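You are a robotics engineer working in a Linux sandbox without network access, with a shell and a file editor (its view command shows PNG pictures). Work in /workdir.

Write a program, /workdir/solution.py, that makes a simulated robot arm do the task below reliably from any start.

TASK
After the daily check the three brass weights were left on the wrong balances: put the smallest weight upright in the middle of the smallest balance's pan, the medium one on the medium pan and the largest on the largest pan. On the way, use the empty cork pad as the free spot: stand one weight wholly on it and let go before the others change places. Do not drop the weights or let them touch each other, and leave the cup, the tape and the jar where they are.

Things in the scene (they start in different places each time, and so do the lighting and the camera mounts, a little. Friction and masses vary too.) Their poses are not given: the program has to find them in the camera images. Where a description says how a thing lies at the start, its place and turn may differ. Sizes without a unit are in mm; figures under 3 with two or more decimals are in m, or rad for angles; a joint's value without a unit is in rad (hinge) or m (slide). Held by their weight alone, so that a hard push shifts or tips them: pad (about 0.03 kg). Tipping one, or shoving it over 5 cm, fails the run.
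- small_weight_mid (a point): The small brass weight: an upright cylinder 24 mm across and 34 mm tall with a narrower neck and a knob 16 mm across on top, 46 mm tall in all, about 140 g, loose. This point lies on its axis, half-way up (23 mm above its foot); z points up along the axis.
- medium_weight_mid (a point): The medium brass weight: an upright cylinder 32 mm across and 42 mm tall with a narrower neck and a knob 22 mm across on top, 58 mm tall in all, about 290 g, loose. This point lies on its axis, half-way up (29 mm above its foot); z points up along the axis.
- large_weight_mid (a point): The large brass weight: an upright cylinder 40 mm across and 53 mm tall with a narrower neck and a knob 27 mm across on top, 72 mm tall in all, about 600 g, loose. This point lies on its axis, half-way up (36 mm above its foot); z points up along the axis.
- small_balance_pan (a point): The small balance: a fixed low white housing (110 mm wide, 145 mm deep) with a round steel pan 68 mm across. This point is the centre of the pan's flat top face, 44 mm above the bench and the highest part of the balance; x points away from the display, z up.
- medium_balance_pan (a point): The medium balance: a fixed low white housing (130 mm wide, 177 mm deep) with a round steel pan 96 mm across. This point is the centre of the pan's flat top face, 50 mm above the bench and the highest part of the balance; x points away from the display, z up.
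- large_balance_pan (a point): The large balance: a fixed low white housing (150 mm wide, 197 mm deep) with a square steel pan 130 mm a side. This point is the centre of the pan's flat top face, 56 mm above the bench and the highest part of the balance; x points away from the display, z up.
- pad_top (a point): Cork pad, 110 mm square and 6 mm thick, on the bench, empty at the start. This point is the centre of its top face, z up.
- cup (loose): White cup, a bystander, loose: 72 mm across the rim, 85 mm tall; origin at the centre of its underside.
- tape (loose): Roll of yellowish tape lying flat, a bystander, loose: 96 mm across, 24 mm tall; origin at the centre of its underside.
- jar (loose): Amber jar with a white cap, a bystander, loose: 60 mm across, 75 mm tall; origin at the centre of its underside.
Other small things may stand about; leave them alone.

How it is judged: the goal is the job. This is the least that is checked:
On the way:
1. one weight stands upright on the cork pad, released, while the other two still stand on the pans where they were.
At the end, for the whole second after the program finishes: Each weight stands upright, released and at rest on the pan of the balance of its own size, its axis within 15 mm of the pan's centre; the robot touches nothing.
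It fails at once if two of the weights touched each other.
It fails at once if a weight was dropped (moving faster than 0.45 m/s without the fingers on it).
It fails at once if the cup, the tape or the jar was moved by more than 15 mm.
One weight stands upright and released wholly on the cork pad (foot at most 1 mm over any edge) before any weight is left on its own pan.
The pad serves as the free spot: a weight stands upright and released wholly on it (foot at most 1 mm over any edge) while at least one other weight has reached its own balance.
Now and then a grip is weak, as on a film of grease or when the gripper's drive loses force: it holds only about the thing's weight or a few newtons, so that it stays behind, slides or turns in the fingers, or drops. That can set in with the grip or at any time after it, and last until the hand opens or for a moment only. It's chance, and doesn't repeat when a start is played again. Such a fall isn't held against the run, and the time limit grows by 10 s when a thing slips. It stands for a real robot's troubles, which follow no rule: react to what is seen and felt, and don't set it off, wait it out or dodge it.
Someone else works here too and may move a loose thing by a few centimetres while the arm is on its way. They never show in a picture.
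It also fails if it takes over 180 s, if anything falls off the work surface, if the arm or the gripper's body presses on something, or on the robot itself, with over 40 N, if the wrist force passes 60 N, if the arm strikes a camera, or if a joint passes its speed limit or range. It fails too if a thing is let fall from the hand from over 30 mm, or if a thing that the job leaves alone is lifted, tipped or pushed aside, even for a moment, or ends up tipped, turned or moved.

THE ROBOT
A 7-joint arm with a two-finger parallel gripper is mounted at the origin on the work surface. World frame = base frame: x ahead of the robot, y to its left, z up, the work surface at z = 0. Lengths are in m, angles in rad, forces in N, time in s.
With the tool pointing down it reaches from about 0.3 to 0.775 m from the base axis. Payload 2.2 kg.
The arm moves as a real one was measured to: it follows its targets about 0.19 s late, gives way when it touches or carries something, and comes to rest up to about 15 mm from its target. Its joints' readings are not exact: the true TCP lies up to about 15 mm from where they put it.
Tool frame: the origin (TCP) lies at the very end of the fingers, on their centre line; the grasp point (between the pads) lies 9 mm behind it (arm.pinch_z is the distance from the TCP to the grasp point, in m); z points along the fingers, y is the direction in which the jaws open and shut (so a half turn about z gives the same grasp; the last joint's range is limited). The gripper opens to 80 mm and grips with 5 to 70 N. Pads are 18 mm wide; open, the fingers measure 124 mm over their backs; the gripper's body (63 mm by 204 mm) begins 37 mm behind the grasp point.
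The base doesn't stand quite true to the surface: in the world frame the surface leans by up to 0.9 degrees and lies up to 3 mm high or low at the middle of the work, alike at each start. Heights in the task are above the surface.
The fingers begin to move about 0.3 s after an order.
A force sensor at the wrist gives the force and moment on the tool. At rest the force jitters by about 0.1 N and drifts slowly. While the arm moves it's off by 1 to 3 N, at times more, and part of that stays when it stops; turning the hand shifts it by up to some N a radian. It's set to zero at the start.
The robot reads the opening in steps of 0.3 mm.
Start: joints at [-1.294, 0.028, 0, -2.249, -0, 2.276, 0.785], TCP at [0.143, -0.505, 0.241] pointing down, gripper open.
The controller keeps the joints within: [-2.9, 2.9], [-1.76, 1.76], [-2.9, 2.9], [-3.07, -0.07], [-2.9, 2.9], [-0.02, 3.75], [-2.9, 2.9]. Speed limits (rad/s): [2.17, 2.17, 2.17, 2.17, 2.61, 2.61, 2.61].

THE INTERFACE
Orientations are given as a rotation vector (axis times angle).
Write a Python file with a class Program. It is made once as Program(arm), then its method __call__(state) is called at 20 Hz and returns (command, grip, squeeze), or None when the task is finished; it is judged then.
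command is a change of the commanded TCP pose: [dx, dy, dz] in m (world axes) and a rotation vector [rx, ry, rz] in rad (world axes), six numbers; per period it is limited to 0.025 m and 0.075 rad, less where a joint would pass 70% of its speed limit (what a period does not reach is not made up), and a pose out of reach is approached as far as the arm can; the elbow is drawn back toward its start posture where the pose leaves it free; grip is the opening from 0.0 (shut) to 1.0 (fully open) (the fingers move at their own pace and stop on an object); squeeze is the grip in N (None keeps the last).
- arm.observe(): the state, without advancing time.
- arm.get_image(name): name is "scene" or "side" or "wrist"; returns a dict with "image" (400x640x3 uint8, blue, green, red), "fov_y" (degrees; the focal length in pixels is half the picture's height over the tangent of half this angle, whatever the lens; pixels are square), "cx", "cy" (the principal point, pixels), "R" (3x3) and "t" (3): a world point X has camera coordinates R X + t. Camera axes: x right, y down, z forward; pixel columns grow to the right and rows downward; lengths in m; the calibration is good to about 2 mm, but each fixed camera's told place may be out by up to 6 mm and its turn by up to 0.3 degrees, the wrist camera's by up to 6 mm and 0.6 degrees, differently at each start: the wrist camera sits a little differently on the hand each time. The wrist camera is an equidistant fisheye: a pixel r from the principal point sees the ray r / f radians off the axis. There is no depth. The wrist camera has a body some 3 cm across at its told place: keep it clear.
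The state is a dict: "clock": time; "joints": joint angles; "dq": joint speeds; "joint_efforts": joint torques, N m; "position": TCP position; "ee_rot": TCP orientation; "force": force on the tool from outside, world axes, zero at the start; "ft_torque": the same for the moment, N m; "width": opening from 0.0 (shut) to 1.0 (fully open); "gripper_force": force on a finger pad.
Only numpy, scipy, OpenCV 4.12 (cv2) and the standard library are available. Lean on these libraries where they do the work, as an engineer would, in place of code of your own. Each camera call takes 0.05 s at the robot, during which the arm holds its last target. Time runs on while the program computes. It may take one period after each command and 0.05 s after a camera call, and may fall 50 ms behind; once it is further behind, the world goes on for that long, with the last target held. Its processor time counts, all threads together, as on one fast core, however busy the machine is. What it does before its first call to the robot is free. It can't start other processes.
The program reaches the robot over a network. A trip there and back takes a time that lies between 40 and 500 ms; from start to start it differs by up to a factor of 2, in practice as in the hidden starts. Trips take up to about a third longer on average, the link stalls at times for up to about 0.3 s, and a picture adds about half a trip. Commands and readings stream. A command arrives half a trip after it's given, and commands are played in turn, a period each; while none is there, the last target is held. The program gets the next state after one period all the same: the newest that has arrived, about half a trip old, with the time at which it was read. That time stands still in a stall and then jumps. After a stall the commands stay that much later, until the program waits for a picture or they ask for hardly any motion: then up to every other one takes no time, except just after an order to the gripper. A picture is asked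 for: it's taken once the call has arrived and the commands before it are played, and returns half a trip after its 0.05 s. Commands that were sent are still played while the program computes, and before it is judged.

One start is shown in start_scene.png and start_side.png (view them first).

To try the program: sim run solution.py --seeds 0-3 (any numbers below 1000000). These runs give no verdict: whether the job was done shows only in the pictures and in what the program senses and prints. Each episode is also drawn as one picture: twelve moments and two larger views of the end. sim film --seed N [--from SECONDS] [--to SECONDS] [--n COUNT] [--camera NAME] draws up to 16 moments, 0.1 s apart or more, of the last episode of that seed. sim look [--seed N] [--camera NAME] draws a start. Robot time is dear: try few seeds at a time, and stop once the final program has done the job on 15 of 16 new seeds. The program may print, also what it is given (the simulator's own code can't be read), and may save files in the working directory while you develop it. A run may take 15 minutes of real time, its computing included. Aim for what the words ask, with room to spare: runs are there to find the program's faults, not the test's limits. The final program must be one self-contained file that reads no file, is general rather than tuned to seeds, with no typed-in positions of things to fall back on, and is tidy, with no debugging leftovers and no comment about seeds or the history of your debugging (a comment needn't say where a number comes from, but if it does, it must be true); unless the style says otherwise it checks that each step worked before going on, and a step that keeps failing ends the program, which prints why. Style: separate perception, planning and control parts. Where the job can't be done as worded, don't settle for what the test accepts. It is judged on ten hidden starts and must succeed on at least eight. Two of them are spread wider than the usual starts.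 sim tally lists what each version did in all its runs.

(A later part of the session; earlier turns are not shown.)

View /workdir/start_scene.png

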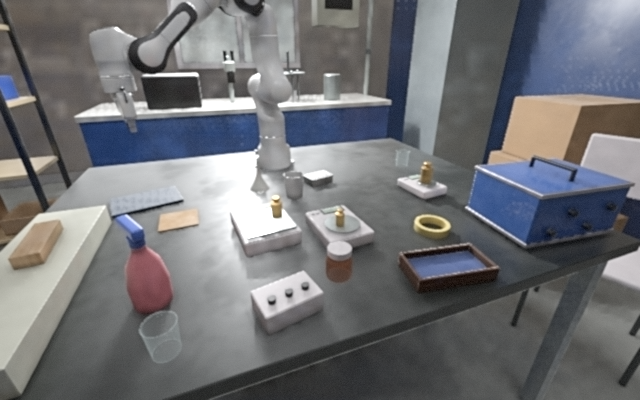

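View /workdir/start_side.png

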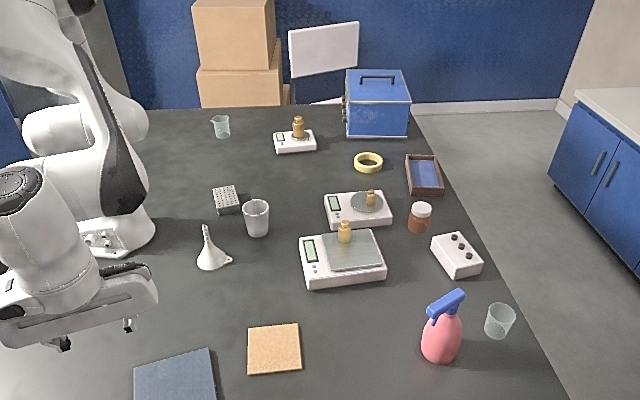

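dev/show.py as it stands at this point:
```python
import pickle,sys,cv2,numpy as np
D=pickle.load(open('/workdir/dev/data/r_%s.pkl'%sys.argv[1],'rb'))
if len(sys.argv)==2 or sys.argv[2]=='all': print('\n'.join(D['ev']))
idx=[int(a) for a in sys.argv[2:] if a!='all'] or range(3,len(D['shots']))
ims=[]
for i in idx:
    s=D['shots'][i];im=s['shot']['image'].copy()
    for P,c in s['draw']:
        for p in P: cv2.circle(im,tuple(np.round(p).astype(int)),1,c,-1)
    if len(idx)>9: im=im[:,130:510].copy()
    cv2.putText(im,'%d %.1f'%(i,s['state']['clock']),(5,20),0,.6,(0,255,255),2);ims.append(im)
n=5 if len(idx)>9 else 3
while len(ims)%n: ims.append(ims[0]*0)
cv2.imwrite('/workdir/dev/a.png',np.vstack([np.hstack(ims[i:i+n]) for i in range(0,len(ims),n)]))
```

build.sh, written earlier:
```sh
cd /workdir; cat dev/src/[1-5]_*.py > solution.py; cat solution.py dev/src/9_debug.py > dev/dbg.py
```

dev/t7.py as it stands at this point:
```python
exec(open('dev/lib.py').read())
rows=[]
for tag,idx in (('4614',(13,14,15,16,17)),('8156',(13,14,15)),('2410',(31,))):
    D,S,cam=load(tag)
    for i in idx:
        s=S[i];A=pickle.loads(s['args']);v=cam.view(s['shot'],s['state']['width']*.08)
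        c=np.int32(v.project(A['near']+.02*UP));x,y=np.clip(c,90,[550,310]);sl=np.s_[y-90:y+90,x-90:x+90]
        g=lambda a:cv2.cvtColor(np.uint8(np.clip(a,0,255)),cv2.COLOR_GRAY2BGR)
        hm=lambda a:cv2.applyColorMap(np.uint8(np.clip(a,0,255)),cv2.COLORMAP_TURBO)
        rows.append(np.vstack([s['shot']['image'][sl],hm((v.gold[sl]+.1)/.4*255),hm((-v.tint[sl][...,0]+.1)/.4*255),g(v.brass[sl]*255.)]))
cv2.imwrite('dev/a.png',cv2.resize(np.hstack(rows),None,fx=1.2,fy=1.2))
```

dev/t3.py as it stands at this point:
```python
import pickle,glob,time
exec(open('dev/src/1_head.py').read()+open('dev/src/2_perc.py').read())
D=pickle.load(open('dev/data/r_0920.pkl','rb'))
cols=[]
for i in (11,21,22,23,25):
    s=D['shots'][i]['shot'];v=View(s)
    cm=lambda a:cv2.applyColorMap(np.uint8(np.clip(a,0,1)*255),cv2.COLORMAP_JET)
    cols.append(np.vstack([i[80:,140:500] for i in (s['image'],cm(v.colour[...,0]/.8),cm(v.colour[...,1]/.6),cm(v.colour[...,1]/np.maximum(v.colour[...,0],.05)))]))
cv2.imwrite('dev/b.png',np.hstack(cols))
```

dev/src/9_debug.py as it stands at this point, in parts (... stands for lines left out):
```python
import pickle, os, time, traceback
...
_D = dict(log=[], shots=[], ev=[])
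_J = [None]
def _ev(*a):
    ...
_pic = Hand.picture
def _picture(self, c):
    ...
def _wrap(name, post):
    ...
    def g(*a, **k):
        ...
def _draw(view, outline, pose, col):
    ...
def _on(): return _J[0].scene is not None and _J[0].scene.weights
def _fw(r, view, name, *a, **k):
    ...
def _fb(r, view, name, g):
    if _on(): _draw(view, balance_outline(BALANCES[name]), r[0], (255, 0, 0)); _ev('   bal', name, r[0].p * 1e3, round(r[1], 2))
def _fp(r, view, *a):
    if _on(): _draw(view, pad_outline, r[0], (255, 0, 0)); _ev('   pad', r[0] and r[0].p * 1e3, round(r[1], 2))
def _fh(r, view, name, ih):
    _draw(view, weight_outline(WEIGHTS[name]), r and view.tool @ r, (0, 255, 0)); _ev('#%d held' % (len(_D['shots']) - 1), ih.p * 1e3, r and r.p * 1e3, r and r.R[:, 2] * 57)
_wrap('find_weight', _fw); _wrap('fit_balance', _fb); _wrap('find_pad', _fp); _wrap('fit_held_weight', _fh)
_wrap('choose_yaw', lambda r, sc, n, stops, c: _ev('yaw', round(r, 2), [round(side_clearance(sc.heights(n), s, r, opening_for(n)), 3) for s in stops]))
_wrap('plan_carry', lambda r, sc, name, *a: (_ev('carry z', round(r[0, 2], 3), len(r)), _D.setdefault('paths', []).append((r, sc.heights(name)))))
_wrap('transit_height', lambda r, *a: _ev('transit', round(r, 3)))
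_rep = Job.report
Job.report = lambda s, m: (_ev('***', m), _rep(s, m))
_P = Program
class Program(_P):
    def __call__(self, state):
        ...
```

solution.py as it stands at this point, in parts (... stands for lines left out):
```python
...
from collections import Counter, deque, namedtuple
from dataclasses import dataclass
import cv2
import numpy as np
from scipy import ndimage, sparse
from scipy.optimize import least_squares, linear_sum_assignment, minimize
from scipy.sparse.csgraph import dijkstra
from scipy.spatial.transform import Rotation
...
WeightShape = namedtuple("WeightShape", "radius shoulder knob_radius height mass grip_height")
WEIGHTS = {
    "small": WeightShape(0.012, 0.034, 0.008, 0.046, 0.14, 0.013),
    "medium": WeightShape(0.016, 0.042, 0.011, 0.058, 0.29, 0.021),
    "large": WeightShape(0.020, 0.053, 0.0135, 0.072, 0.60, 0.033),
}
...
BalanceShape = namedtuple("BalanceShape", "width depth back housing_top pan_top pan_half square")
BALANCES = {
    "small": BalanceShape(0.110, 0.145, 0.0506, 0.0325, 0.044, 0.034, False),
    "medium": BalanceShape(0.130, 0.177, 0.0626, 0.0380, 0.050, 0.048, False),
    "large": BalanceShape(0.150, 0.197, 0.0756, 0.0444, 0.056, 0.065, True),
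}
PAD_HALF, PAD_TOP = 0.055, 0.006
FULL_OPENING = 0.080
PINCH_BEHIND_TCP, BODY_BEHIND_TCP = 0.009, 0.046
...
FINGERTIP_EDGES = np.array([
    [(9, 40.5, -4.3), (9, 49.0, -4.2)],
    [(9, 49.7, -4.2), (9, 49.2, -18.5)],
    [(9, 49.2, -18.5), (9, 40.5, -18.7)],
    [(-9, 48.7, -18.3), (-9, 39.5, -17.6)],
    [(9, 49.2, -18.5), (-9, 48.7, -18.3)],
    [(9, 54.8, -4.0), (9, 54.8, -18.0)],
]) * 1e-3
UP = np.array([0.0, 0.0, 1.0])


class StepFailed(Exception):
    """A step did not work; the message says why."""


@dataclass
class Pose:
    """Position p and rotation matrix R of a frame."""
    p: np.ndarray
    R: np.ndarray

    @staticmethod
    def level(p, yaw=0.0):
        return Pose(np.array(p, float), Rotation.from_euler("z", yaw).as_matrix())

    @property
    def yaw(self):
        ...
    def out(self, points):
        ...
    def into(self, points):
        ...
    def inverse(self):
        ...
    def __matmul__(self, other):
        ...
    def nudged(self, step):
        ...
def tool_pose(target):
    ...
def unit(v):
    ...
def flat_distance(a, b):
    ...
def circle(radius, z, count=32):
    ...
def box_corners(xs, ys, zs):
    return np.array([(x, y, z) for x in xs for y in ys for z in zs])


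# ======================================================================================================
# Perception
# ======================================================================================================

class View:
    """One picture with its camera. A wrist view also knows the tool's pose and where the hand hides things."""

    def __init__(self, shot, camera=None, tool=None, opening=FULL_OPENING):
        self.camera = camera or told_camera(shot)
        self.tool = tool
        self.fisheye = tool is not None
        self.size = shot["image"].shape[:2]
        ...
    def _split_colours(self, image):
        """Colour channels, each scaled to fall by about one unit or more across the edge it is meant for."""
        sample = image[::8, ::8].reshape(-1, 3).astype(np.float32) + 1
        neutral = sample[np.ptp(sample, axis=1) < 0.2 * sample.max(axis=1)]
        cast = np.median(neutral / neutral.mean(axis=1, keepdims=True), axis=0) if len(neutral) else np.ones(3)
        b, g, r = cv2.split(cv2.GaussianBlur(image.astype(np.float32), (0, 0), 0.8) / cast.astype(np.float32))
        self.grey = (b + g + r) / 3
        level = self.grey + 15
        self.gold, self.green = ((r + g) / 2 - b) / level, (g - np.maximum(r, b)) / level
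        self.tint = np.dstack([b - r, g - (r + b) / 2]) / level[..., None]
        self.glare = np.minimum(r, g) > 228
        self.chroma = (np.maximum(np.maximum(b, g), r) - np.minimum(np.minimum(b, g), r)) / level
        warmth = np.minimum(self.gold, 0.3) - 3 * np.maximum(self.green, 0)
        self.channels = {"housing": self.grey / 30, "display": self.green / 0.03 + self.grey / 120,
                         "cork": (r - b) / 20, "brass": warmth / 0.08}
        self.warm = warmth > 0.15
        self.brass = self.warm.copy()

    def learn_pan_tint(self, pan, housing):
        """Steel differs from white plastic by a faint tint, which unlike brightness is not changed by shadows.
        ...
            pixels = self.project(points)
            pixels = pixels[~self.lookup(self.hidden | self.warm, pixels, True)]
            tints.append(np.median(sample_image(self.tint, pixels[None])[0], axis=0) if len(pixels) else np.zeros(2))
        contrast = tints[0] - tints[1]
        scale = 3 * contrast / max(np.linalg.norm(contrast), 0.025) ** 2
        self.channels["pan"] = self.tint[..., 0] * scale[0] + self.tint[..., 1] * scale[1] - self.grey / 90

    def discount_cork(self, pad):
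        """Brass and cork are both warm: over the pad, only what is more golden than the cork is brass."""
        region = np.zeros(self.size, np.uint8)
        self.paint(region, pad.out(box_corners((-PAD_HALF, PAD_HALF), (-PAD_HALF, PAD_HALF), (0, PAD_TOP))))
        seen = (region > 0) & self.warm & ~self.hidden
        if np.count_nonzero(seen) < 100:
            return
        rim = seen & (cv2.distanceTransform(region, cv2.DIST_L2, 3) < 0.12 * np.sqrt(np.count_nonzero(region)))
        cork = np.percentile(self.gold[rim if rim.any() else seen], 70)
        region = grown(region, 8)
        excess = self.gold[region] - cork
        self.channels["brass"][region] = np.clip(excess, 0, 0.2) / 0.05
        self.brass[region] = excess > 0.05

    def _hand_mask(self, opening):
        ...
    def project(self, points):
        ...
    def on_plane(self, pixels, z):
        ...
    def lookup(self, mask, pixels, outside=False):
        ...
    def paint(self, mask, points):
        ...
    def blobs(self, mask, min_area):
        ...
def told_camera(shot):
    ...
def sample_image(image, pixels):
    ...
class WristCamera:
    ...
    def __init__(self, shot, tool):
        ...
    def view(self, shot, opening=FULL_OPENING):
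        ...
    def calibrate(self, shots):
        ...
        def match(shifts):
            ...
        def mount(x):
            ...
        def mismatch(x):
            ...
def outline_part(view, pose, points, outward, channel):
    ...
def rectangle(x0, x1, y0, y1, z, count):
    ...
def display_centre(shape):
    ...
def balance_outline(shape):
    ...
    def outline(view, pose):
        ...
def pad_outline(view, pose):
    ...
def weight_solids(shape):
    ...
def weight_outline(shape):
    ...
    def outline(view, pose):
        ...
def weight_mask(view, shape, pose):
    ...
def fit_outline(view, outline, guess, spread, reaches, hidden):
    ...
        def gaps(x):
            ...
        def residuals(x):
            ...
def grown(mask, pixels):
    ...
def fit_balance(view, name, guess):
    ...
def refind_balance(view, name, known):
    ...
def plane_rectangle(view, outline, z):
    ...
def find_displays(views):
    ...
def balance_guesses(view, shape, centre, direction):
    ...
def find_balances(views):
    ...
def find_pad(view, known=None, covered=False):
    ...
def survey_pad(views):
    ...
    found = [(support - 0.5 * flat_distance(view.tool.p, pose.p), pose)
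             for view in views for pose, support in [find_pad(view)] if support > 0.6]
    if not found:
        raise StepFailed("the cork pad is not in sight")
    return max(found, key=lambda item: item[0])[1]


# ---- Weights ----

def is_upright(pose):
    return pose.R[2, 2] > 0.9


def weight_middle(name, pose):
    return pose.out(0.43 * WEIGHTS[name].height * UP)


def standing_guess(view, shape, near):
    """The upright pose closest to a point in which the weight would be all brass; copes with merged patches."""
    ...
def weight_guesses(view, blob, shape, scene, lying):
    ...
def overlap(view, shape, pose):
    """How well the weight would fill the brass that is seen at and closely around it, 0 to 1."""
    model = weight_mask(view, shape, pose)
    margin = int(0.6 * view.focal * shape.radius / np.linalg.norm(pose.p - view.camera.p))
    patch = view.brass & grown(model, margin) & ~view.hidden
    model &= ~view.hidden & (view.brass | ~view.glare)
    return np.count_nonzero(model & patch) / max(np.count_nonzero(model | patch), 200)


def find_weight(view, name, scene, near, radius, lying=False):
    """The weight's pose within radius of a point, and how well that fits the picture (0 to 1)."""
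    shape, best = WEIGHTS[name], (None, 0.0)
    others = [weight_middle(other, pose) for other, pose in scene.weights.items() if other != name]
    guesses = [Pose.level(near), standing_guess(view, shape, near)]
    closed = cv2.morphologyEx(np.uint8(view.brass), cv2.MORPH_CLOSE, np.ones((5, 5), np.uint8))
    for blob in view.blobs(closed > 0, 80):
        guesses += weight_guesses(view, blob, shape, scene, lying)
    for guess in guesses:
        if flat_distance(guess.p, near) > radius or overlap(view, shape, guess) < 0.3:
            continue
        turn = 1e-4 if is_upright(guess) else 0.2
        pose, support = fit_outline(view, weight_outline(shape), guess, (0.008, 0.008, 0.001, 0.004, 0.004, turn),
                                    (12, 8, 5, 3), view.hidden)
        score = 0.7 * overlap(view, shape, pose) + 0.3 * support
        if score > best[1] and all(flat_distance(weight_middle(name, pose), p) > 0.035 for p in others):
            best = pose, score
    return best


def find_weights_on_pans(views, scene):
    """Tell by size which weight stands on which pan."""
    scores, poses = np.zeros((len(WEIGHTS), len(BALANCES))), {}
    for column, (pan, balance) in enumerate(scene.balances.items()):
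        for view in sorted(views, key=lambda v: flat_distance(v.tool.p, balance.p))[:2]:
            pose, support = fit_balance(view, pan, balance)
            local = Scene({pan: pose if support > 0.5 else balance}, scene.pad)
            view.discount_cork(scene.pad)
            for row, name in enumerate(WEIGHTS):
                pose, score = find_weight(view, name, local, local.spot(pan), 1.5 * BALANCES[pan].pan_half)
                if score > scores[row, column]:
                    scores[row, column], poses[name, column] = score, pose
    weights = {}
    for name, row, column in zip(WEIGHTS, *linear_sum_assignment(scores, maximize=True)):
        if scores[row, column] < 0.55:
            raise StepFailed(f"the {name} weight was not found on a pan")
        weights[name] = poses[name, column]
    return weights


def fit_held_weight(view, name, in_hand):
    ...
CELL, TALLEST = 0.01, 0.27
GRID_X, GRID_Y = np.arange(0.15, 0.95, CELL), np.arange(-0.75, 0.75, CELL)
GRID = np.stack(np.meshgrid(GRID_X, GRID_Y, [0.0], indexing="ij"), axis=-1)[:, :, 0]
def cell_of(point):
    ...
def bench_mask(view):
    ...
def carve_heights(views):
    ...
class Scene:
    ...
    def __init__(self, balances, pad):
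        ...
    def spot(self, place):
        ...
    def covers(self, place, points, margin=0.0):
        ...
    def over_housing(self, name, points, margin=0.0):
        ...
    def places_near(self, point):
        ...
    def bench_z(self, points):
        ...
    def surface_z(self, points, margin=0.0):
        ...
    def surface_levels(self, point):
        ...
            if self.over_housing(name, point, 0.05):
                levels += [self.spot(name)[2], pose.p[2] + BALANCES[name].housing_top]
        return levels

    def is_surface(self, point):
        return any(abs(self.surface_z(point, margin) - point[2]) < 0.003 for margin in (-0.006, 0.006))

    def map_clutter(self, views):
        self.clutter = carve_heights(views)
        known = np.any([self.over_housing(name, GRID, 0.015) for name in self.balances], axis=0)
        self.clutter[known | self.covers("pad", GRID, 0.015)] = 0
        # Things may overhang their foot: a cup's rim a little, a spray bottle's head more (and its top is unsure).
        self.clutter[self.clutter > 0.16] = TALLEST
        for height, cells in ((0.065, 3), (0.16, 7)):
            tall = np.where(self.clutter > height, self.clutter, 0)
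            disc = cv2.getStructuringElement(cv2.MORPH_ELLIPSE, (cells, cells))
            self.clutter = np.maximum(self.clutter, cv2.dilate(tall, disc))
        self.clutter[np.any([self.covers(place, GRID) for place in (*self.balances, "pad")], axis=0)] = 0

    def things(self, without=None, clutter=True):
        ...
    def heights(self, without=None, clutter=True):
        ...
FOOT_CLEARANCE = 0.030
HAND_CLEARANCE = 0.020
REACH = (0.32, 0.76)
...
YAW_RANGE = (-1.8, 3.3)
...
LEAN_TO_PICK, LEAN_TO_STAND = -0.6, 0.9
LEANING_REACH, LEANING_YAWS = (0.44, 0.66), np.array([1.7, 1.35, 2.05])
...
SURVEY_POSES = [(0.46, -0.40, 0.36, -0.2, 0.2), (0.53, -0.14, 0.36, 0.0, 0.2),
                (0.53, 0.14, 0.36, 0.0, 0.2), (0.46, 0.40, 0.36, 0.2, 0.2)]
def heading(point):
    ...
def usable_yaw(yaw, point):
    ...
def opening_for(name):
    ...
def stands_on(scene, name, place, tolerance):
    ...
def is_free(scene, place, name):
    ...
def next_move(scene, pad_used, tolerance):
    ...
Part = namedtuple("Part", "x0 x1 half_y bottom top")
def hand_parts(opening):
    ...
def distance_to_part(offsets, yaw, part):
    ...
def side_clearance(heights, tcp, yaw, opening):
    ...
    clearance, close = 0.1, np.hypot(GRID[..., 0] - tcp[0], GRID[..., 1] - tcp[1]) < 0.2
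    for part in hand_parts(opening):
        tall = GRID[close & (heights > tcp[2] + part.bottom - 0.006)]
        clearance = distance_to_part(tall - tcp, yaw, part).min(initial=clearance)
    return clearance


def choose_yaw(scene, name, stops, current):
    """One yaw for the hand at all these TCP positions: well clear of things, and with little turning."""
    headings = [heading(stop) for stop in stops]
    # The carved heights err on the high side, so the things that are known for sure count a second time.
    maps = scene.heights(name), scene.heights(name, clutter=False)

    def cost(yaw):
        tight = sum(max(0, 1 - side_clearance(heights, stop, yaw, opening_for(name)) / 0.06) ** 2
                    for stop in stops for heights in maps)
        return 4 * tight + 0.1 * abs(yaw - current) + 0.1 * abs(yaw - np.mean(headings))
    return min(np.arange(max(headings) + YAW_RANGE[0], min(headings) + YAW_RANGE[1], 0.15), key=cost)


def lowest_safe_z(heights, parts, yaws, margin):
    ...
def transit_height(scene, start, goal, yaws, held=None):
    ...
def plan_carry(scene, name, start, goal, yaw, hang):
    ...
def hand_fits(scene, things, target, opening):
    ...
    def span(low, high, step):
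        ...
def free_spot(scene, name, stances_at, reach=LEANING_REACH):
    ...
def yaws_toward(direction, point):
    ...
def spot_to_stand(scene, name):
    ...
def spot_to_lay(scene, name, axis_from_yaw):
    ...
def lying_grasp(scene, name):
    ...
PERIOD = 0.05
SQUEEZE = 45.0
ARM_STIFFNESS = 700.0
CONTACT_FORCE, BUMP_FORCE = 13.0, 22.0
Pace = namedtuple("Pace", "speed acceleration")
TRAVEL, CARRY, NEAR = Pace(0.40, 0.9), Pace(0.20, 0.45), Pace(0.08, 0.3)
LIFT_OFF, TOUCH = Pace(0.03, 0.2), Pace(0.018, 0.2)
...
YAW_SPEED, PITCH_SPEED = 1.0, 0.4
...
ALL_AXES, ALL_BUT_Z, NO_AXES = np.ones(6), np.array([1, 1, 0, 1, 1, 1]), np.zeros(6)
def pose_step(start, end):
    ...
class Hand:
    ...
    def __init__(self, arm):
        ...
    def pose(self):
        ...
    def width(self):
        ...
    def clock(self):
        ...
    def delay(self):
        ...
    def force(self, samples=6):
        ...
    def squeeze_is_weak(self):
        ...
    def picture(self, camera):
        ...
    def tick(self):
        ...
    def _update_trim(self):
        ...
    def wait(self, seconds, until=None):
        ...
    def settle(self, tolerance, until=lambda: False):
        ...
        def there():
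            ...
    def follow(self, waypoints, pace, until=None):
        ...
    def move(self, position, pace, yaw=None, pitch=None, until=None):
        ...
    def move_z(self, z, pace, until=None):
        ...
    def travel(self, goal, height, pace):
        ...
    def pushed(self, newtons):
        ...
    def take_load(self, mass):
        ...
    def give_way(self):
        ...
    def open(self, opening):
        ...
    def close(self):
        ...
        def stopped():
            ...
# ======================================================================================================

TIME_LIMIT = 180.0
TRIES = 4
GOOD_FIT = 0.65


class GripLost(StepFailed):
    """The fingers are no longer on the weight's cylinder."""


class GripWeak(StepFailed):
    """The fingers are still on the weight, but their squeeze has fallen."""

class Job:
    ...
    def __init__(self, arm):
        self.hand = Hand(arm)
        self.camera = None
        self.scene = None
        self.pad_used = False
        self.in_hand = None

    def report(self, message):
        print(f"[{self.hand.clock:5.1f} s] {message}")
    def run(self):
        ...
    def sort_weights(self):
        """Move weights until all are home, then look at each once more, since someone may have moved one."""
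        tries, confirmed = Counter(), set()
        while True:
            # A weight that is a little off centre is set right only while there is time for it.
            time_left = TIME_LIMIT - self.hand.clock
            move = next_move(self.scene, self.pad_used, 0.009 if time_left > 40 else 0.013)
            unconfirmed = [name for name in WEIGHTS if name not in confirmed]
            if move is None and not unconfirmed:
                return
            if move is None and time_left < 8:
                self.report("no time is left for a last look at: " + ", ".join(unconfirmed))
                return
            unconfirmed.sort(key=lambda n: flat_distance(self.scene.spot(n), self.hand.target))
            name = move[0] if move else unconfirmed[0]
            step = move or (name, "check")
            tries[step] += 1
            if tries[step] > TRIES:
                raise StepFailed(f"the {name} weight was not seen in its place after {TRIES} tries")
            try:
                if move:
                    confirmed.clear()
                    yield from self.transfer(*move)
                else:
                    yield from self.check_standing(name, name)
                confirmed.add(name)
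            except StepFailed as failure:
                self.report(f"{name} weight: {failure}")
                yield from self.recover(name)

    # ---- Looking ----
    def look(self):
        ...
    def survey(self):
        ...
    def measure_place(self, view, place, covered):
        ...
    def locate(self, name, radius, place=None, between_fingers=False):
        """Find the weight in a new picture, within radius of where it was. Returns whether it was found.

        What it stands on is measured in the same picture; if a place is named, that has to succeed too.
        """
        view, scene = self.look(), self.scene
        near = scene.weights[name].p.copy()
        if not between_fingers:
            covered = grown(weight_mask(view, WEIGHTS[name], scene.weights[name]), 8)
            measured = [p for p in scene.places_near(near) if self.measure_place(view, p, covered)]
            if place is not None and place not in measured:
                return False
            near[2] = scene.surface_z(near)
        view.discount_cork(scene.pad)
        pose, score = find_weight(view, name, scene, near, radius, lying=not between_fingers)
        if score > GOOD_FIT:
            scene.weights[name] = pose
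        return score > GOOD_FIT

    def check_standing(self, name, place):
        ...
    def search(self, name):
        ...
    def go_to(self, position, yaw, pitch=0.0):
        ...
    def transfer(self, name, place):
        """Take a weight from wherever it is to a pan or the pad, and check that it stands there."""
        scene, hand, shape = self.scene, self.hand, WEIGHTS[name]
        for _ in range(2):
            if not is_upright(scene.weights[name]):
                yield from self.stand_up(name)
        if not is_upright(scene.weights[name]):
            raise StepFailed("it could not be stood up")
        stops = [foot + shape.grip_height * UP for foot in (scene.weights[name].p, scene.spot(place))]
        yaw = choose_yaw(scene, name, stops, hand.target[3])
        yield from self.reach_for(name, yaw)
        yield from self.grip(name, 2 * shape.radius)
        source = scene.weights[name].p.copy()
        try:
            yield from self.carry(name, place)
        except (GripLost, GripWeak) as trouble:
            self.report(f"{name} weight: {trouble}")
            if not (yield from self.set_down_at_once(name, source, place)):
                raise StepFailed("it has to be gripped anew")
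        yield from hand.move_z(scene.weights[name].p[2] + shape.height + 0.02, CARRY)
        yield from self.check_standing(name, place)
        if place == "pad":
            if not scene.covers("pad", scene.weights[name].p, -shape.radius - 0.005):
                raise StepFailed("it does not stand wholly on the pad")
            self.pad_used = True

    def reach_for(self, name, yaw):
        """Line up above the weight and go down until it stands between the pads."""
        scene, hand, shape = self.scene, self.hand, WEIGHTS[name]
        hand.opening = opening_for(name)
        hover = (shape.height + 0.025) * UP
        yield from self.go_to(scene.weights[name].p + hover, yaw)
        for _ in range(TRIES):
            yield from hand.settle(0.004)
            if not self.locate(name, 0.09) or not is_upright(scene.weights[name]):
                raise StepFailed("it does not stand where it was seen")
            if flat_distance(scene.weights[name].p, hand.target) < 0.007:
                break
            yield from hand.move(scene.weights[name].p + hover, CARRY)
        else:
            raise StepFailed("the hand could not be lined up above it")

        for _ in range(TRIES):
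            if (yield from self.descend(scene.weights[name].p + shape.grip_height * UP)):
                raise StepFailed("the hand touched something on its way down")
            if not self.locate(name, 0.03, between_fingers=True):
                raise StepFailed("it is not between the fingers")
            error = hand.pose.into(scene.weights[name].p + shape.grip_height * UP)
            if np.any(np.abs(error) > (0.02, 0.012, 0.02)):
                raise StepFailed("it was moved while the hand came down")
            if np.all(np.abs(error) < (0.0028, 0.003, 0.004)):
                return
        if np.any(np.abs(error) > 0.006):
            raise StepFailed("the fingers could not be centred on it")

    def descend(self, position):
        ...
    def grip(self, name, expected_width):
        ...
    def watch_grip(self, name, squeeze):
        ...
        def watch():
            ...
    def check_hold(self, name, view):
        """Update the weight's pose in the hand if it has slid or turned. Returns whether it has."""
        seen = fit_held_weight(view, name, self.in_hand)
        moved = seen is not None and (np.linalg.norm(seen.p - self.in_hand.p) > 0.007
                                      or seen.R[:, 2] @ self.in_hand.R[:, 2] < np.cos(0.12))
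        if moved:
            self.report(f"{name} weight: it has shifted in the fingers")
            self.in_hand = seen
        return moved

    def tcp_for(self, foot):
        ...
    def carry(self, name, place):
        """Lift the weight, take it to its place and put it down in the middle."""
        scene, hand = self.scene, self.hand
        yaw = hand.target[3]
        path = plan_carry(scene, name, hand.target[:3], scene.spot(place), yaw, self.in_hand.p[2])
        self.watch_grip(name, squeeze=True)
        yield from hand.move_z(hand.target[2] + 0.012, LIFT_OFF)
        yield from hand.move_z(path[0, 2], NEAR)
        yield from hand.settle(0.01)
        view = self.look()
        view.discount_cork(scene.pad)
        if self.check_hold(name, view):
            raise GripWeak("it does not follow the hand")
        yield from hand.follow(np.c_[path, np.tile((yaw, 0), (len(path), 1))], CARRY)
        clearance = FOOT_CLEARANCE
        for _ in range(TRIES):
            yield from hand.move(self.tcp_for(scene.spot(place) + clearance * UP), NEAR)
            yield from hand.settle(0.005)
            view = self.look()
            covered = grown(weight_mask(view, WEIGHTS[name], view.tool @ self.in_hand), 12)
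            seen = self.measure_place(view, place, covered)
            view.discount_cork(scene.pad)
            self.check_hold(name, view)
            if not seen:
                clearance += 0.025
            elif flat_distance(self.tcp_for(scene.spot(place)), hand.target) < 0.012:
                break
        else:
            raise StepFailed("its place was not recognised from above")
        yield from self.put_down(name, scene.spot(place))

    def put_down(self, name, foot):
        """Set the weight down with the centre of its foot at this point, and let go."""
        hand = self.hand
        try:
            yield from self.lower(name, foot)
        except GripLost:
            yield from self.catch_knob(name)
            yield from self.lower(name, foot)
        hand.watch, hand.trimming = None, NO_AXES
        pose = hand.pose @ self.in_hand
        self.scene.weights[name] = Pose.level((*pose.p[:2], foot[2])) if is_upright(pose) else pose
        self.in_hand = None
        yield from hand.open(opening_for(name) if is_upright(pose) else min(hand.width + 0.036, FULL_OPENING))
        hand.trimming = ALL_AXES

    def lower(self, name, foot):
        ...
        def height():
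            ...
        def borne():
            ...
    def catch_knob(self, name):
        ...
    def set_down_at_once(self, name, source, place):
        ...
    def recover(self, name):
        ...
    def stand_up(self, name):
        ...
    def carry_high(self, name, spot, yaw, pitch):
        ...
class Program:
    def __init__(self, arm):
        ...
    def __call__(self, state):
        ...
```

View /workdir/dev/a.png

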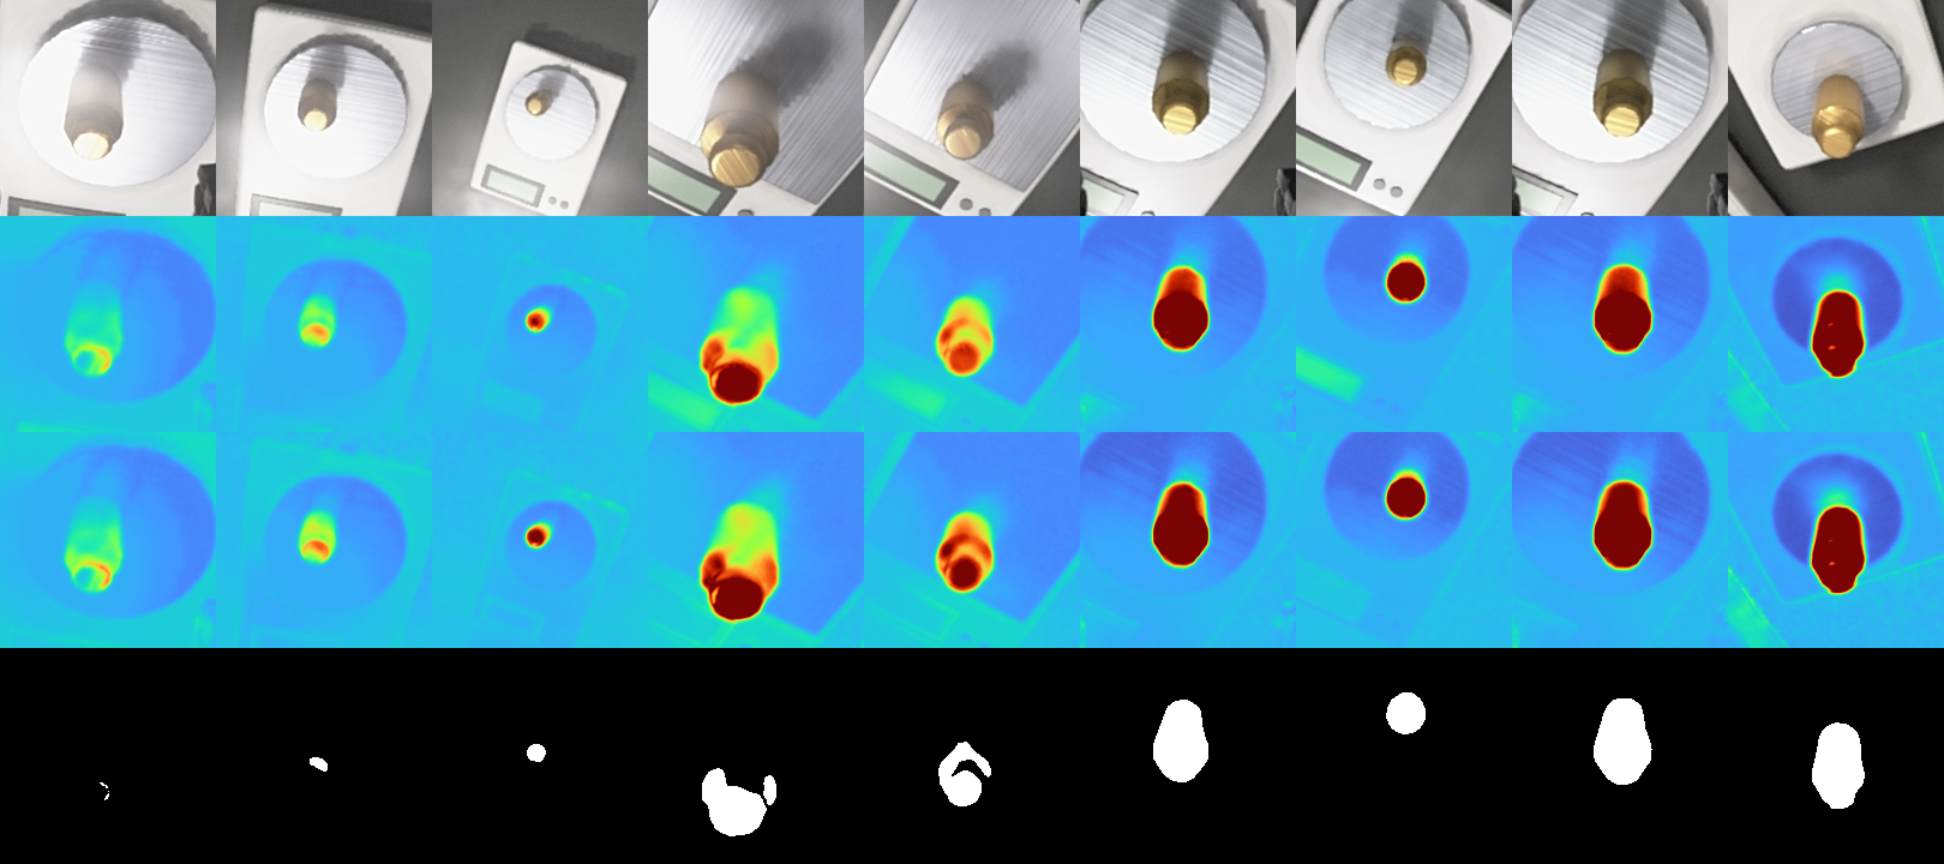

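```bash
cd /workdir; cat > dev/t8.py <<'E'
exec(open('dev/lib.py').read())
rows=[]
for tag,idx in (('8156',(13,14,15,16,17)),('2410',(17,31))):
    D,S,cam=load(tag)
    for i in idx:
        s=S[i]
        if 'args' not in s: continue
        A=pickle.loads(s['args']);v=cam.view(s['shot'],s['state']['width']*.08)
        sc=Scene({n:Pose(*p) for n,p in A['bal'].items()},Pose(*A['pad']));v.discount_cork(sc.pad)
        c=np.int32(v.project(A['near']+.02*UP));x,y=np.clip(c,60,[580,340]);sl=np.s_[y-60:y+60,x-50:x+50]
        col=[]
        for lying in (True,False):
            p,score=find_weight(v,A['name'],sc,A['near'],A['radius'],lying);sh=WEIGHTS[A['name']]
            im=cv2.resize(s['shot']['image'][sl],None,fx=3,fy=3,interpolation=cv2.INTER_CUBIC)
            for q in v.project(p.out(weight_outline(sh)(v,p)[0][0])): cv2.circle(im,tuple(np.round((q-[x-50,y-60]+.5)*3).astype(int)),1,(0,0,255),-1)
            print(tag,i,lying,p.p*1e3,round(score,2),round(overlap(v,sh,p),2),is_upright(p),A['near']*1e3);col.append(im)
        rows.append(np.vstack(col))
cv2.imwrite('dev/a.png',np.hstack(rows))
E
python3 dev/t8.py
```

View /workdir/dev/a.png

```text
8156 13 True [ 396.07 -318.14   64.64] 0.8 0.91 False [ 417.55 -305.26   52.6 ]
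8156 13 False [ 421.27 -298.17   52.17] 0.79 0.86 True [ 417.55 -305.26   52.6 ]
8156 14 True [ 414.59 -302.56   51.83] 0.71 0.73 True [ 396.07 -318.14   51.83]
8156 14 False [ 414.59 -302.56   51.83] 0.71 0.73 True [ 396.07 -318.14   51.83]
8156 15 True [ 421.23 -298.35   51.91] 0.8 0.87 True [ 414.59 -302.56   52.43]
8156 15 False [ 421.23 -298.35   51.91] 0.8 0.87 True [ 414.59 -302.56   52.43]
8156 16 True [ 421.26 -298.4    52.32] 0.82 0.87 True [ 421.23 -298.35   52.74]
8156 16 False [ 421.26 -298.4    52.32] 0.82 0.87 True [ 421.23 -298.35   52.74]
8156 17 True [ 421.21 -297.61   51.83] 0.88 0.93 True [ 421.26 -298.4    52.32]
8156 17 False [ 421.21 -297.61   51.83] 0.88 0.93 True [ 421.26 -298.4    52.32]
2410 17 True [ 552.48 -151.43   46.1 ] 0.94 0.91 True [ 551.69 -149.09   46.49]
2410 17 False [ 552.48 -151.43   46.1 ] 0.94 0.91 True [ 551.69 -149.09   46.49]
2410 31 True [ 556.57 -153.13   46.23] 0.92 0.91 True [ 552.48 -151.43   46.4 ]
2410 31 False [ 556.57 -153.13   46.23] 0.92 0.91 True [ 552.48 -151.43   46.4 ]
```

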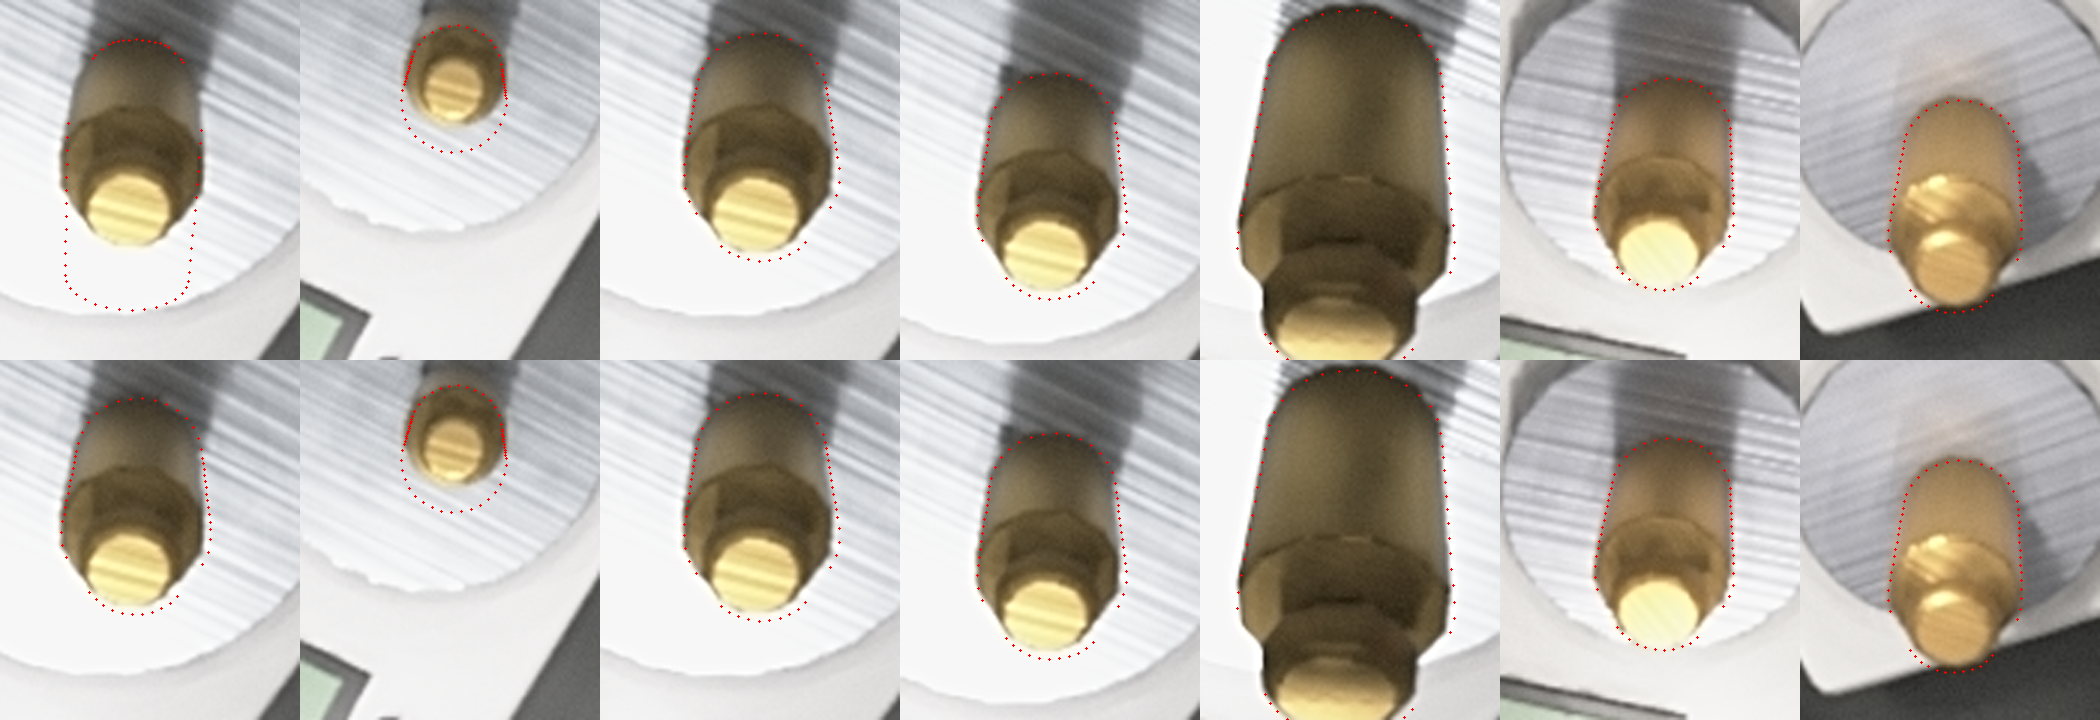

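```bash
cd /workdir; cat > dev/t9.py <<'E'
exec(open('dev/lib.py').read())
F=[]
for tag in TAGS:
    D,S,cam=load(tag)
    for i,s in enumerate(S):
        if i>6 and 'args' in s:
            A=pickle.loads(s['args']);v=cam.view(s['shot'],s['state']['width']*.08)
            sc=Scene({n:Pose(*p) for n,p in A['bal'].items()},Pose(*A['pad']));v.discount_cork(sc.pad)
            p,score=find_weight(v,A['name'],sc,A['near'],A['radius'],False)
            if score>.78 and not sc.covers('pad',p.p) and np.linalg.norm(v.camera.p-p.p)<.23 and A['lying']: F.append((v,A['name'],p))
print(Counter(f[1] for f in F))
def ev(name,dr,dz,sz,rr):
    global weight_solids
    def weight_solids(shape):
        kf=(shape.shoulder+shape.height)/2
        return [np.vstack(r) for r in ([circle(shape.radius*rr,z) for z in (0,shape.shoulder-sz)],[circle(.7*shape.knob_radius,z) for z in (shape.shoulder,kf)],[circle(shape.knob_radius*rr,kf),circle(shape.knob_radius*rr,shape.height-dz),circle(shape.knob_radius*rr-dr,shape.height)])]
    o=[]
    for v,n,p in F:
        if n==name:
            q,su=fit_outline(v,weight_outline(WEIGHTS[n]),p,(.008,.008,.001,.004,.004,1e-4),(8,5,3),v.hidden);o.append((su,overlap(v,WEIGHTS[n],q),v.tool.into(q.p)[0]*1e3-v.tool.into(p.p)[0]*1e3))
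    return np.mean(o,0).round(3)
np.set_printoptions(precision=3)
for n,sh in WEIGHTS.items():
    k=sh.knob_radius;h=sh.height-sh.shoulder
    print(n,'now',ev(n,.002,.002,.001,1))
    for a in ((.25,.25,.001,1),(.35,.25,.001,1),(.35,.35,.001,1),(.45,.35,.001,1),(.35,.35,.003,1),(.35,.35,0,1),(.35,.35,.001,.98),(.25,.25,.001,.98),(.25,.25,.003,.98)):
        print('  ',a,ev(n,a[0]*k,a[1]*h,a[2],a[3]))
E
python3 dev/t9.py; python3 dev/show.py 8156 all | grep -E "held|\*\*\*"
```

```text
Counter({'small': 49, 'large': 39, 'medium': 38})
small now [ 0.906  0.896 -0.162]
   (0.25, 0.25, 0.001, 1) [ 0.934  0.898 -0.368]
   (0.35, 0.25, 0.001, 1) [ 0.923  0.898 -0.372]
   (0.35, 0.35, 0.001, 1) [ 0.895  0.897 -0.787]
   (0.45, 0.35, 0.001, 1) [ 0.898  0.898 -0.519]
   (0.35, 0.35, 0.003, 1) [ 0.941  0.906 -0.863]
   (0.35, 0.35, 0, 1) [ 0.864  0.892 -0.621]
   (0.35, 0.35, 0.001, 0.98) [ 0.912  0.908 -0.542]
   (0.25, 0.25, 0.001, 0.98) [ 0.962  0.912 -0.263]
   (0.25, 0.25, 0.003, 0.98) [ 0.962  0.919 -0.299]
medium now [ 0.945  0.911 -0.174]
   (0.25, 0.25, 0.001, 1) [ 0.955  0.915 -0.393]
   (0.35, 0.25, 0.001, 1) [ 0.952  0.914 -0.326]
   (0.35, 0.35, 0.001, 1) [ 0.888  0.906 -0.501]
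   (0.45, 0.35, 0.001, 1) [ 0.901  0.902 -0.273]
   (0.35, 0.35, 0.003, 1) [ 0.919  0.917 -0.828]
   (0.35, 0.35, 0, 1) [ 0.867  0.899 -0.318]
   (0.35, 0.35, 0.001, 0.98) [0.89  0.909 0.08 ]
   (0.25, 0.25, 0.001, 0.98) [0.95  0.922 0.061]
   (0.25, 0.25, 0.003, 0.98) [ 0.951  0.926 -0.052]
large now [0.959 0.94  0.043]
   (0.25, 0.25, 0.001, 1) [ 0.873  0.928 -0.209]
   (0.35, 0.25, 0.001, 1) [0.894 0.923 0.048]
   (0.35, 0.35, 0.001, 1) [ 0.852  0.908 -0.014]
   (0.45, 0.35, 0.001, 1) [0.886 0.904 0.131]
   (0.35, 0.35, 0.003, 1) [ 0.826  0.914 -0.541]
   (0.35, 0.35, 0, 1) [0.849 0.904 0.105]
   (0.35, 0.35, 0.001, 0.98) [0.831 0.898 0.694]
   (0.25, 0.25, 0.001, 0.98) [0.848 0.918 0.627]
   (0.25, 0.25, 0.003, 0.98) [0.815 0.912 0.53 ]
 17.69 #10 held [-0.3  0.  33.3] [-0.9  0.4 34.8] [  0.1  -0.2 -57. ]
 21.73 #11 held [-0.3  0.  33.3] [ 0.1  0.4 33.5] [ -0.    0.1 -57. ]
 28.41 *** the large weight stands 2.5 mm from the centre of the pad
 31.78 *** small weight: it does not stand where it was seen
 41.89 #18 held [-0.1  0.  14.9] [-0.9  0.1 16.6] [  0.2  -0.2 -57. ]
 47.46 #19 held [-0.1  0.  14.9] [-0.9  0.1 16.7] [  0.2  -0.1 -57. ]
 53.02 *** the small weight stands 2.2 mm from the centre of its pan
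 62.59 #23 held [-2.5 -0.  20.7] [-3.6  0.2 23. ] [ -0.1   0.6 -57. ]
 66.50 #24 held [-2.5 -0.  20.7] [-3.6  0.2 22.7] [  0.1   0.1 -57. ]
 71.22 *** the medium weight stands 2.3 mm from the centre of its pan
 82.66 #29 held [-1.1  0.  32.9] [-5.3 -1.1 43.2] [ -1.4  -0.2 -57. ]
 82.66 *** large weight: it has shifted in the fingers
 82.66 *** large weight: it does not follow the hand
 87.92 *** large weight: it has to be gripped anew
 97.90 #33 held [-2.4  0.  33.5] [-3.4 -0.2 35.8] [ -0.5   0.3 -57. ]
101.59 #34 held [-2.4  0.  33.5] [-3.9 -0.2 37. ] [ -0.8   0.1 -57. ]
107.21 *** the large weight stands 3.2 mm from the centre of its pan
109.09 *** the medium weight stands 2.2 mm from the centre of its pan
112.08 *** the small weight stands 3.6 mm from the centre of its pan
112.08 *** done: each weight stands in the middle of its own pan
```

```bash
cd /workdir; python3 - <<'E'
def sub(p,pairs):
    s=open(p).read()
    for a,b in pairs:
        assert s.count(a)==1,(p,a,s.count(a));s=s.replace(a,b)
    open(p,'w').write(s)
p='dev/src/2_perc.py';s=open(p).read()
old_dc=s[s.index("    def discount_cork(self, pad):"):s.index("        region = np.zeros(self.size, np.uint8)\n        self.paint(region, pad.out")]
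old_fw=s[s.index("def find_weight(view"):s.index("def find_weights_on_pans")]
sub(p,[
('''class View:
''','''# How golden brass is at least: as a rule, and when glare from the pan washes it out more and more.
BRASS_LEVELS = (0.15, 0.07, 0.03)


class View:
'''),
('''        self.glare = np.minimum(r, g) > 228
''','''        self.highlight = (image[..., 1:].min(axis=2) > 228) & (image[..., 0] < 225)
'''),
('''        warmth = np.minimum(self.gold, 0.3) - 3 * np.maximum(self.green, 0)
        self.channels = {"housing": self.grey / 30, "display": self.green / 0.03 + self.grey / 120,
                         "cork": (r - b) / 20, "brass": warmth / 0.08}
        self.warm = warmth > 0.15
        self.brass = self.warm.copy()
''','''        self.channels = {"housing": self.grey / 30, "display": self.green / 0.03 + self.grey / 120,
                         "cork": (r - b) / 20}
        self.warm = self.brass = self._warmth(BRASS_LEVELS[0]) > 1

    def _warmth(self, level):
        return (np.minimum(self.gold, 2 * level) - 3 * np.maximum(self.green, 0)) / level
'''),
(old_dc,'''    def pick_out_brass(self, pad, level=BRASS_LEVELS[0]):
        """Set the brass mask and channel. Cork is warm too: over the pad, only what is more golden is brass."""
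        warmth = self._warmth(level)
        self.channels["brass"], self.brass = 1.9 * warmth, (warmth > 1) | self.highlight
'''),
('''    model &= ~view.hidden & (view.brass | ~view.glare)
''','''    model &= ~view.hidden
'''),
(old_fw,'''def match_weight(view, name, scene, near, radius, lying):
    """The best fit of the weight to the view's brass within radius of a point: its pose and a score, 0 to 1."""
    shape, best = WEIGHTS[name], (None, 0.0)
    others = [weight_middle(other, pose) for other, pose in scene.weights.items() if other != name]
    guesses = [Pose.level(near), standing_guess(view, shape, near)]
    closed = cv2.morphologyEx(np.uint8(view.brass), cv2.MORPH_CLOSE, np.ones((5, 5), np.uint8))
    for blob in view.blobs(closed > 0, 80):
        guesses += weight_guesses(view, blob, shape, scene, lying)
    for guess in guesses:
        if flat_distance(guess.p, near) > radius or flat_distance(guess.p, view.tool.p) > SIGHT:
            continue
        if overlap(view, shape, guess) < 0.3:
            continue
        turn = 1e-4 if is_upright(guess) else 0.2
        pose, support = fit_outline(view, weight_outline(shape), guess, (0.008, 0.008, 0.001, 0.004, 0.004, turn),
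                                    (12, 8, 5, 3), view.hidden)
        score = 0.7 * overlap(view, shape, pose) + 0.3 * support - (0 if is_upright(pose) else 0.05)
        middle = weight_middle(name, pose)
        taken = scene.is_inside_clutter(middle) or any(flat_distance(middle, p) < 0.035 for p in others)
        if score > best[1] and not taken:
            best = pose, score
    return best


def find_weight(view, name, scene, near, radius, lying=False):
    """The weight's pose within radius of a point, and how well that fits the picture (0 to 1)."""
    view.pick_out_brass(scene.pad)
    pose, score = match_weight(view, name, scene, near, radius, lying)
    for level in BRASS_LEVELS[1:]:
        if score > 0.85 or not any(scene.covers(pan, near, 0.01) for pan in scene.balances):
            break
        view.pick_out_brass(scene.pad, level)
        faint_pose, faint_score = match_weight(view, name, scene, near, min(radius, 0.06), lying=False)
        if faint_score - 0.04 > score:
            pose, score = faint_pose, faint_score - 0.04
    return pose, score


'''),
('''            view.discount_cork(scene.pad)
''',''),
('''# ---- Weights ----
''','''# ---- Weights ----

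# Further than this from the hand, a weight is too small in the picture to be told from other things.
SIGHT = 0.42

'''),
('''    def map_clutter(self''','''    def is_inside_clutter(self, point):
        return ndimage.minimum_filter(self.clutter, 3)[cell_of(point)] > point[2] + 0.02

    def map_clutter(self'''),
])
sub('dev/src/3_plan.py',[
('''def choose_yaw(scene, name, stops, current):
    """One yaw for the hand at all these TCP positions: well clear of things, and with little turning."""
''','''def choose_yaw(scene, name, stops, current, blind):
    """One yaw for the hand at all these TCP positions: well clear of things, and with little turning.

    blind: yaws at which a look has failed. Glare depends on the side from which the camera looks.
    """
'''),
('''        return 4 * tight + 0.1 * abs''','''        dazzled = sum(max(0, np.cos(yaw - failed)) for failed in blind)
        return 4 * tight + dazzled + 0.1 * abs'''),
])
sub('dev/src/5_job.py',[
('''        self.in_hand = None

    def report''','''        self.in_hand = None
        self.blind_yaws = {name: [] for name in WEIGHTS}

    def report'''),
('''class GripLost(''','''class NotSeen(StepFailed):
    """A thing was not recognised in a picture from close by."""


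class GripLost('''),
('''                self.report(f"{name} weight: {failure}")
                yield from self.recover''','''                self.report(f"{name} weight: {failure}")
                if isinstance(failure, NotSeen):
                    self.blind_yaws[name].append(self.hand.target[3])
                yield from self.recover'''),
('''        view.discount_cork(scene.pad)
        pose, score = find_weight''','''        pose, score = find_weight'''),
('stops, hand.target[3])','stops, hand.target[3], self.blind_yaws[name])'),
('StepFailed("it does not stand where it was seen")','NotSeen("it does not stand where it was seen")'),
('StepFailed("it is not between the fingers")','NotSeen("it is not between the fingers")'),
('StepFailed("its place was not recognised from above")','NotSeen("its place was not recognised from above")'),
('''        view = self.look()
        view.discount_cork(scene.pad)
        if self.check_hold(name, view):''','''        if self.check_hold(name, self.look()):'''),
('''            view.discount_cork(scene.pad)
''',''),
('''        seen = fit_held_weight(''','''        view.pick_out_brass(self.scene.pad)
        seen = fit_held_weight('''),
])
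sub('dev/src/9_debug.py',[('lambda r, sc, n, stops, c:','lambda r, sc, n, stops, c, b:')])
E
cp solution.py dev/prev.py; sh dev/build.sh
cat > dev/t10.py <<'E'
exec(open('dev/lib.py').read())
O={};exec(open('dev/prev.py').read().replace('@dataclass\nclass Pose:\n    """Position p and rotation matrix R of a frame."""\n    p: np.ndarray\n    R: np.ndarray','class Pose:\n    def __init__(s,p,R): s.p,s.R=p,R'),O)
out=[]
for tag in sys.argv[1:] or TAGS:
    D,S,cam=load(tag)
    for i,s in enumerate(S):
        if i>6 and 'args' in s:
            A=pickle.loads(s['args']);w=s['state']['width']*.08;v=cam.view(s['shot'],w);vo=O['View'](s['shot'],v.camera,v.tool,w)
            sc=Scene({n:Pose(*p) for n,p in A['bal'].items()},Pose(*A['pad']));vo.discount_cork(sc.pad)
            t=time.process_time();p,score=find_weight(v,A['name'],sc,A['near'],A['radius'],A['lying']);t=time.process_time()-t
            po,so=O['find_weight'](vo,A['name'],sc,A['near'],A['radius'],A['lying'])
            d=flat_distance(p.p,po.p)*1e3 if p and po else -1
            out.append((score,so,t))
            if score<.76 or so<.7 or d>1.2 or (p and not is_upright(p)): print(tag,i,A['name'],'new %.2f'%score,p and (p.p*1e3).round(1),p and is_upright(p),'old %.2f'%so,po and is_upright(po),'d %.1f'%d,'dist %.2f'%(flat_distance(p.p,v.tool.p) if p else 0),'t %.2f'%t)
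print(len(out),np.mean(out,0),np.max(out,0))
E
python3 dev/t10.py
```

```text
0393 16 small new 0.90 [ 639.8 -238.8   74. ] False old 0.95 False d 0.0 dist 0.20 t 0.29
0920 17 small new 0.85 [586.7 -69.8  16.3] False old 0.90 False d 0.0 dist 0.03 t 0.36
0920 24 small new 0.81 [589.3 -67.2  14.5] False old 0.86 False d 0.0 dist 0.02 t 0.15
0920 25 small new 0.84 [ 578.5 -156.2   14.5] False old 0.89 False d 0.0 dist 0.01 t 0.27
0920 26 small new 0.87 [ 577.  -150.    14.5] False old 0.92 False d 0.0 dist 0.02 t 0.15
2410 12 large new 0.67 [390.5 318.   12.6] True old 0.78 True d 0.0 dist 0.01 t 0.20
2729 17 small new 0.91 [499.8  72.9  17.3] False old 0.96 False d 0.0 dist 0.03 t 0.30
2729 23 small new 0.87 [496.   76.7  16.9] False old 0.94 False d 0.1 dist 0.02 t 0.20
2729 34 large new 0.76 [545.2 220.4  11.1] True old 0.90 True d 0.0 dist 0.01 t 0.20
4614 13 small new 0.56 [460.6 465.8  55.2] True old 0.00 None d -1.0 dist 0.01 t 0.18
4614 14 small new 0.79 [464.5 464.9  54.9] True old 0.64 False d 216.4 dist 0.01 t 0.56
4614 15 small new 0.84 [466.6 464.2  57. ] True old 0.84 False d 255.8 dist 0.06 t 0.45
4614 16 medium new 0.88 [463.5 239.   60.8] True old 0.44 True d 0.4 dist 0.01 t 0.35
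4614 17 medium new 0.87 [464.9 237.5  59.9] True old 0.61 True d 0.3 dist 0.01 t 0.36
4614 18 medium new 0.72 [466.1 234.6  60.3] True old 0.86 True d 672.9 dist 0.11 t 0.54
4614 20 medium new 0.87 [463.5 238.8  60.7] True old 0.45 True d 0.4 dist 0.01 t 0.37
4614 21 medium new 0.86 [464.9 237.4  59.9] True old 0.58 True d 0.2 dist 0.01 t 0.36
4614 22 medium new 0.66 [464.9 233.1  60.4] True old 0.84 True d 671.0 dist 0.11 t 0.54
4614 24 medium new 0.86 [463.5 238.7  60.6] True old 0.45 True d 0.5 dist 0.01 t 0.38
4614 25 medium new 0.87 [464.9 237.4  59.8] True old 0.58 True d 0.2 dist 0.01 t 0.39
4614 26 medium new 0.74 [465.7 233.9  60.2] True old 0.83 True d 671.8 dist 0.11 t 0.72
4614 28 medium new 0.90 [463.9 238.6  60.3] True old 0.56 True d 0.2 dist 0.01 t 0.28
4614 29 medium new 0.88 [465.  237.7  59.8] True old 0.68 True d 0.0 dist 0.01 t 0.38
4700 20 medium new 0.89 [503.4 435.7  61.6] True old 0.67 True d 0.8 dist 0.01 t 0.36
8156 13 small new 0.90 [ 420.8 -297.6   52. ] True old 0.80 False d 32.1 dist 0.01 t 0.33
8156 14 small new 0.87 [ 418.8 -299.3   51.6] True old 0.71 True d 5.3 dist 0.03 t 0.24
264 [0.9  0.9  0.21] [0.98 0.98 0.72]
```

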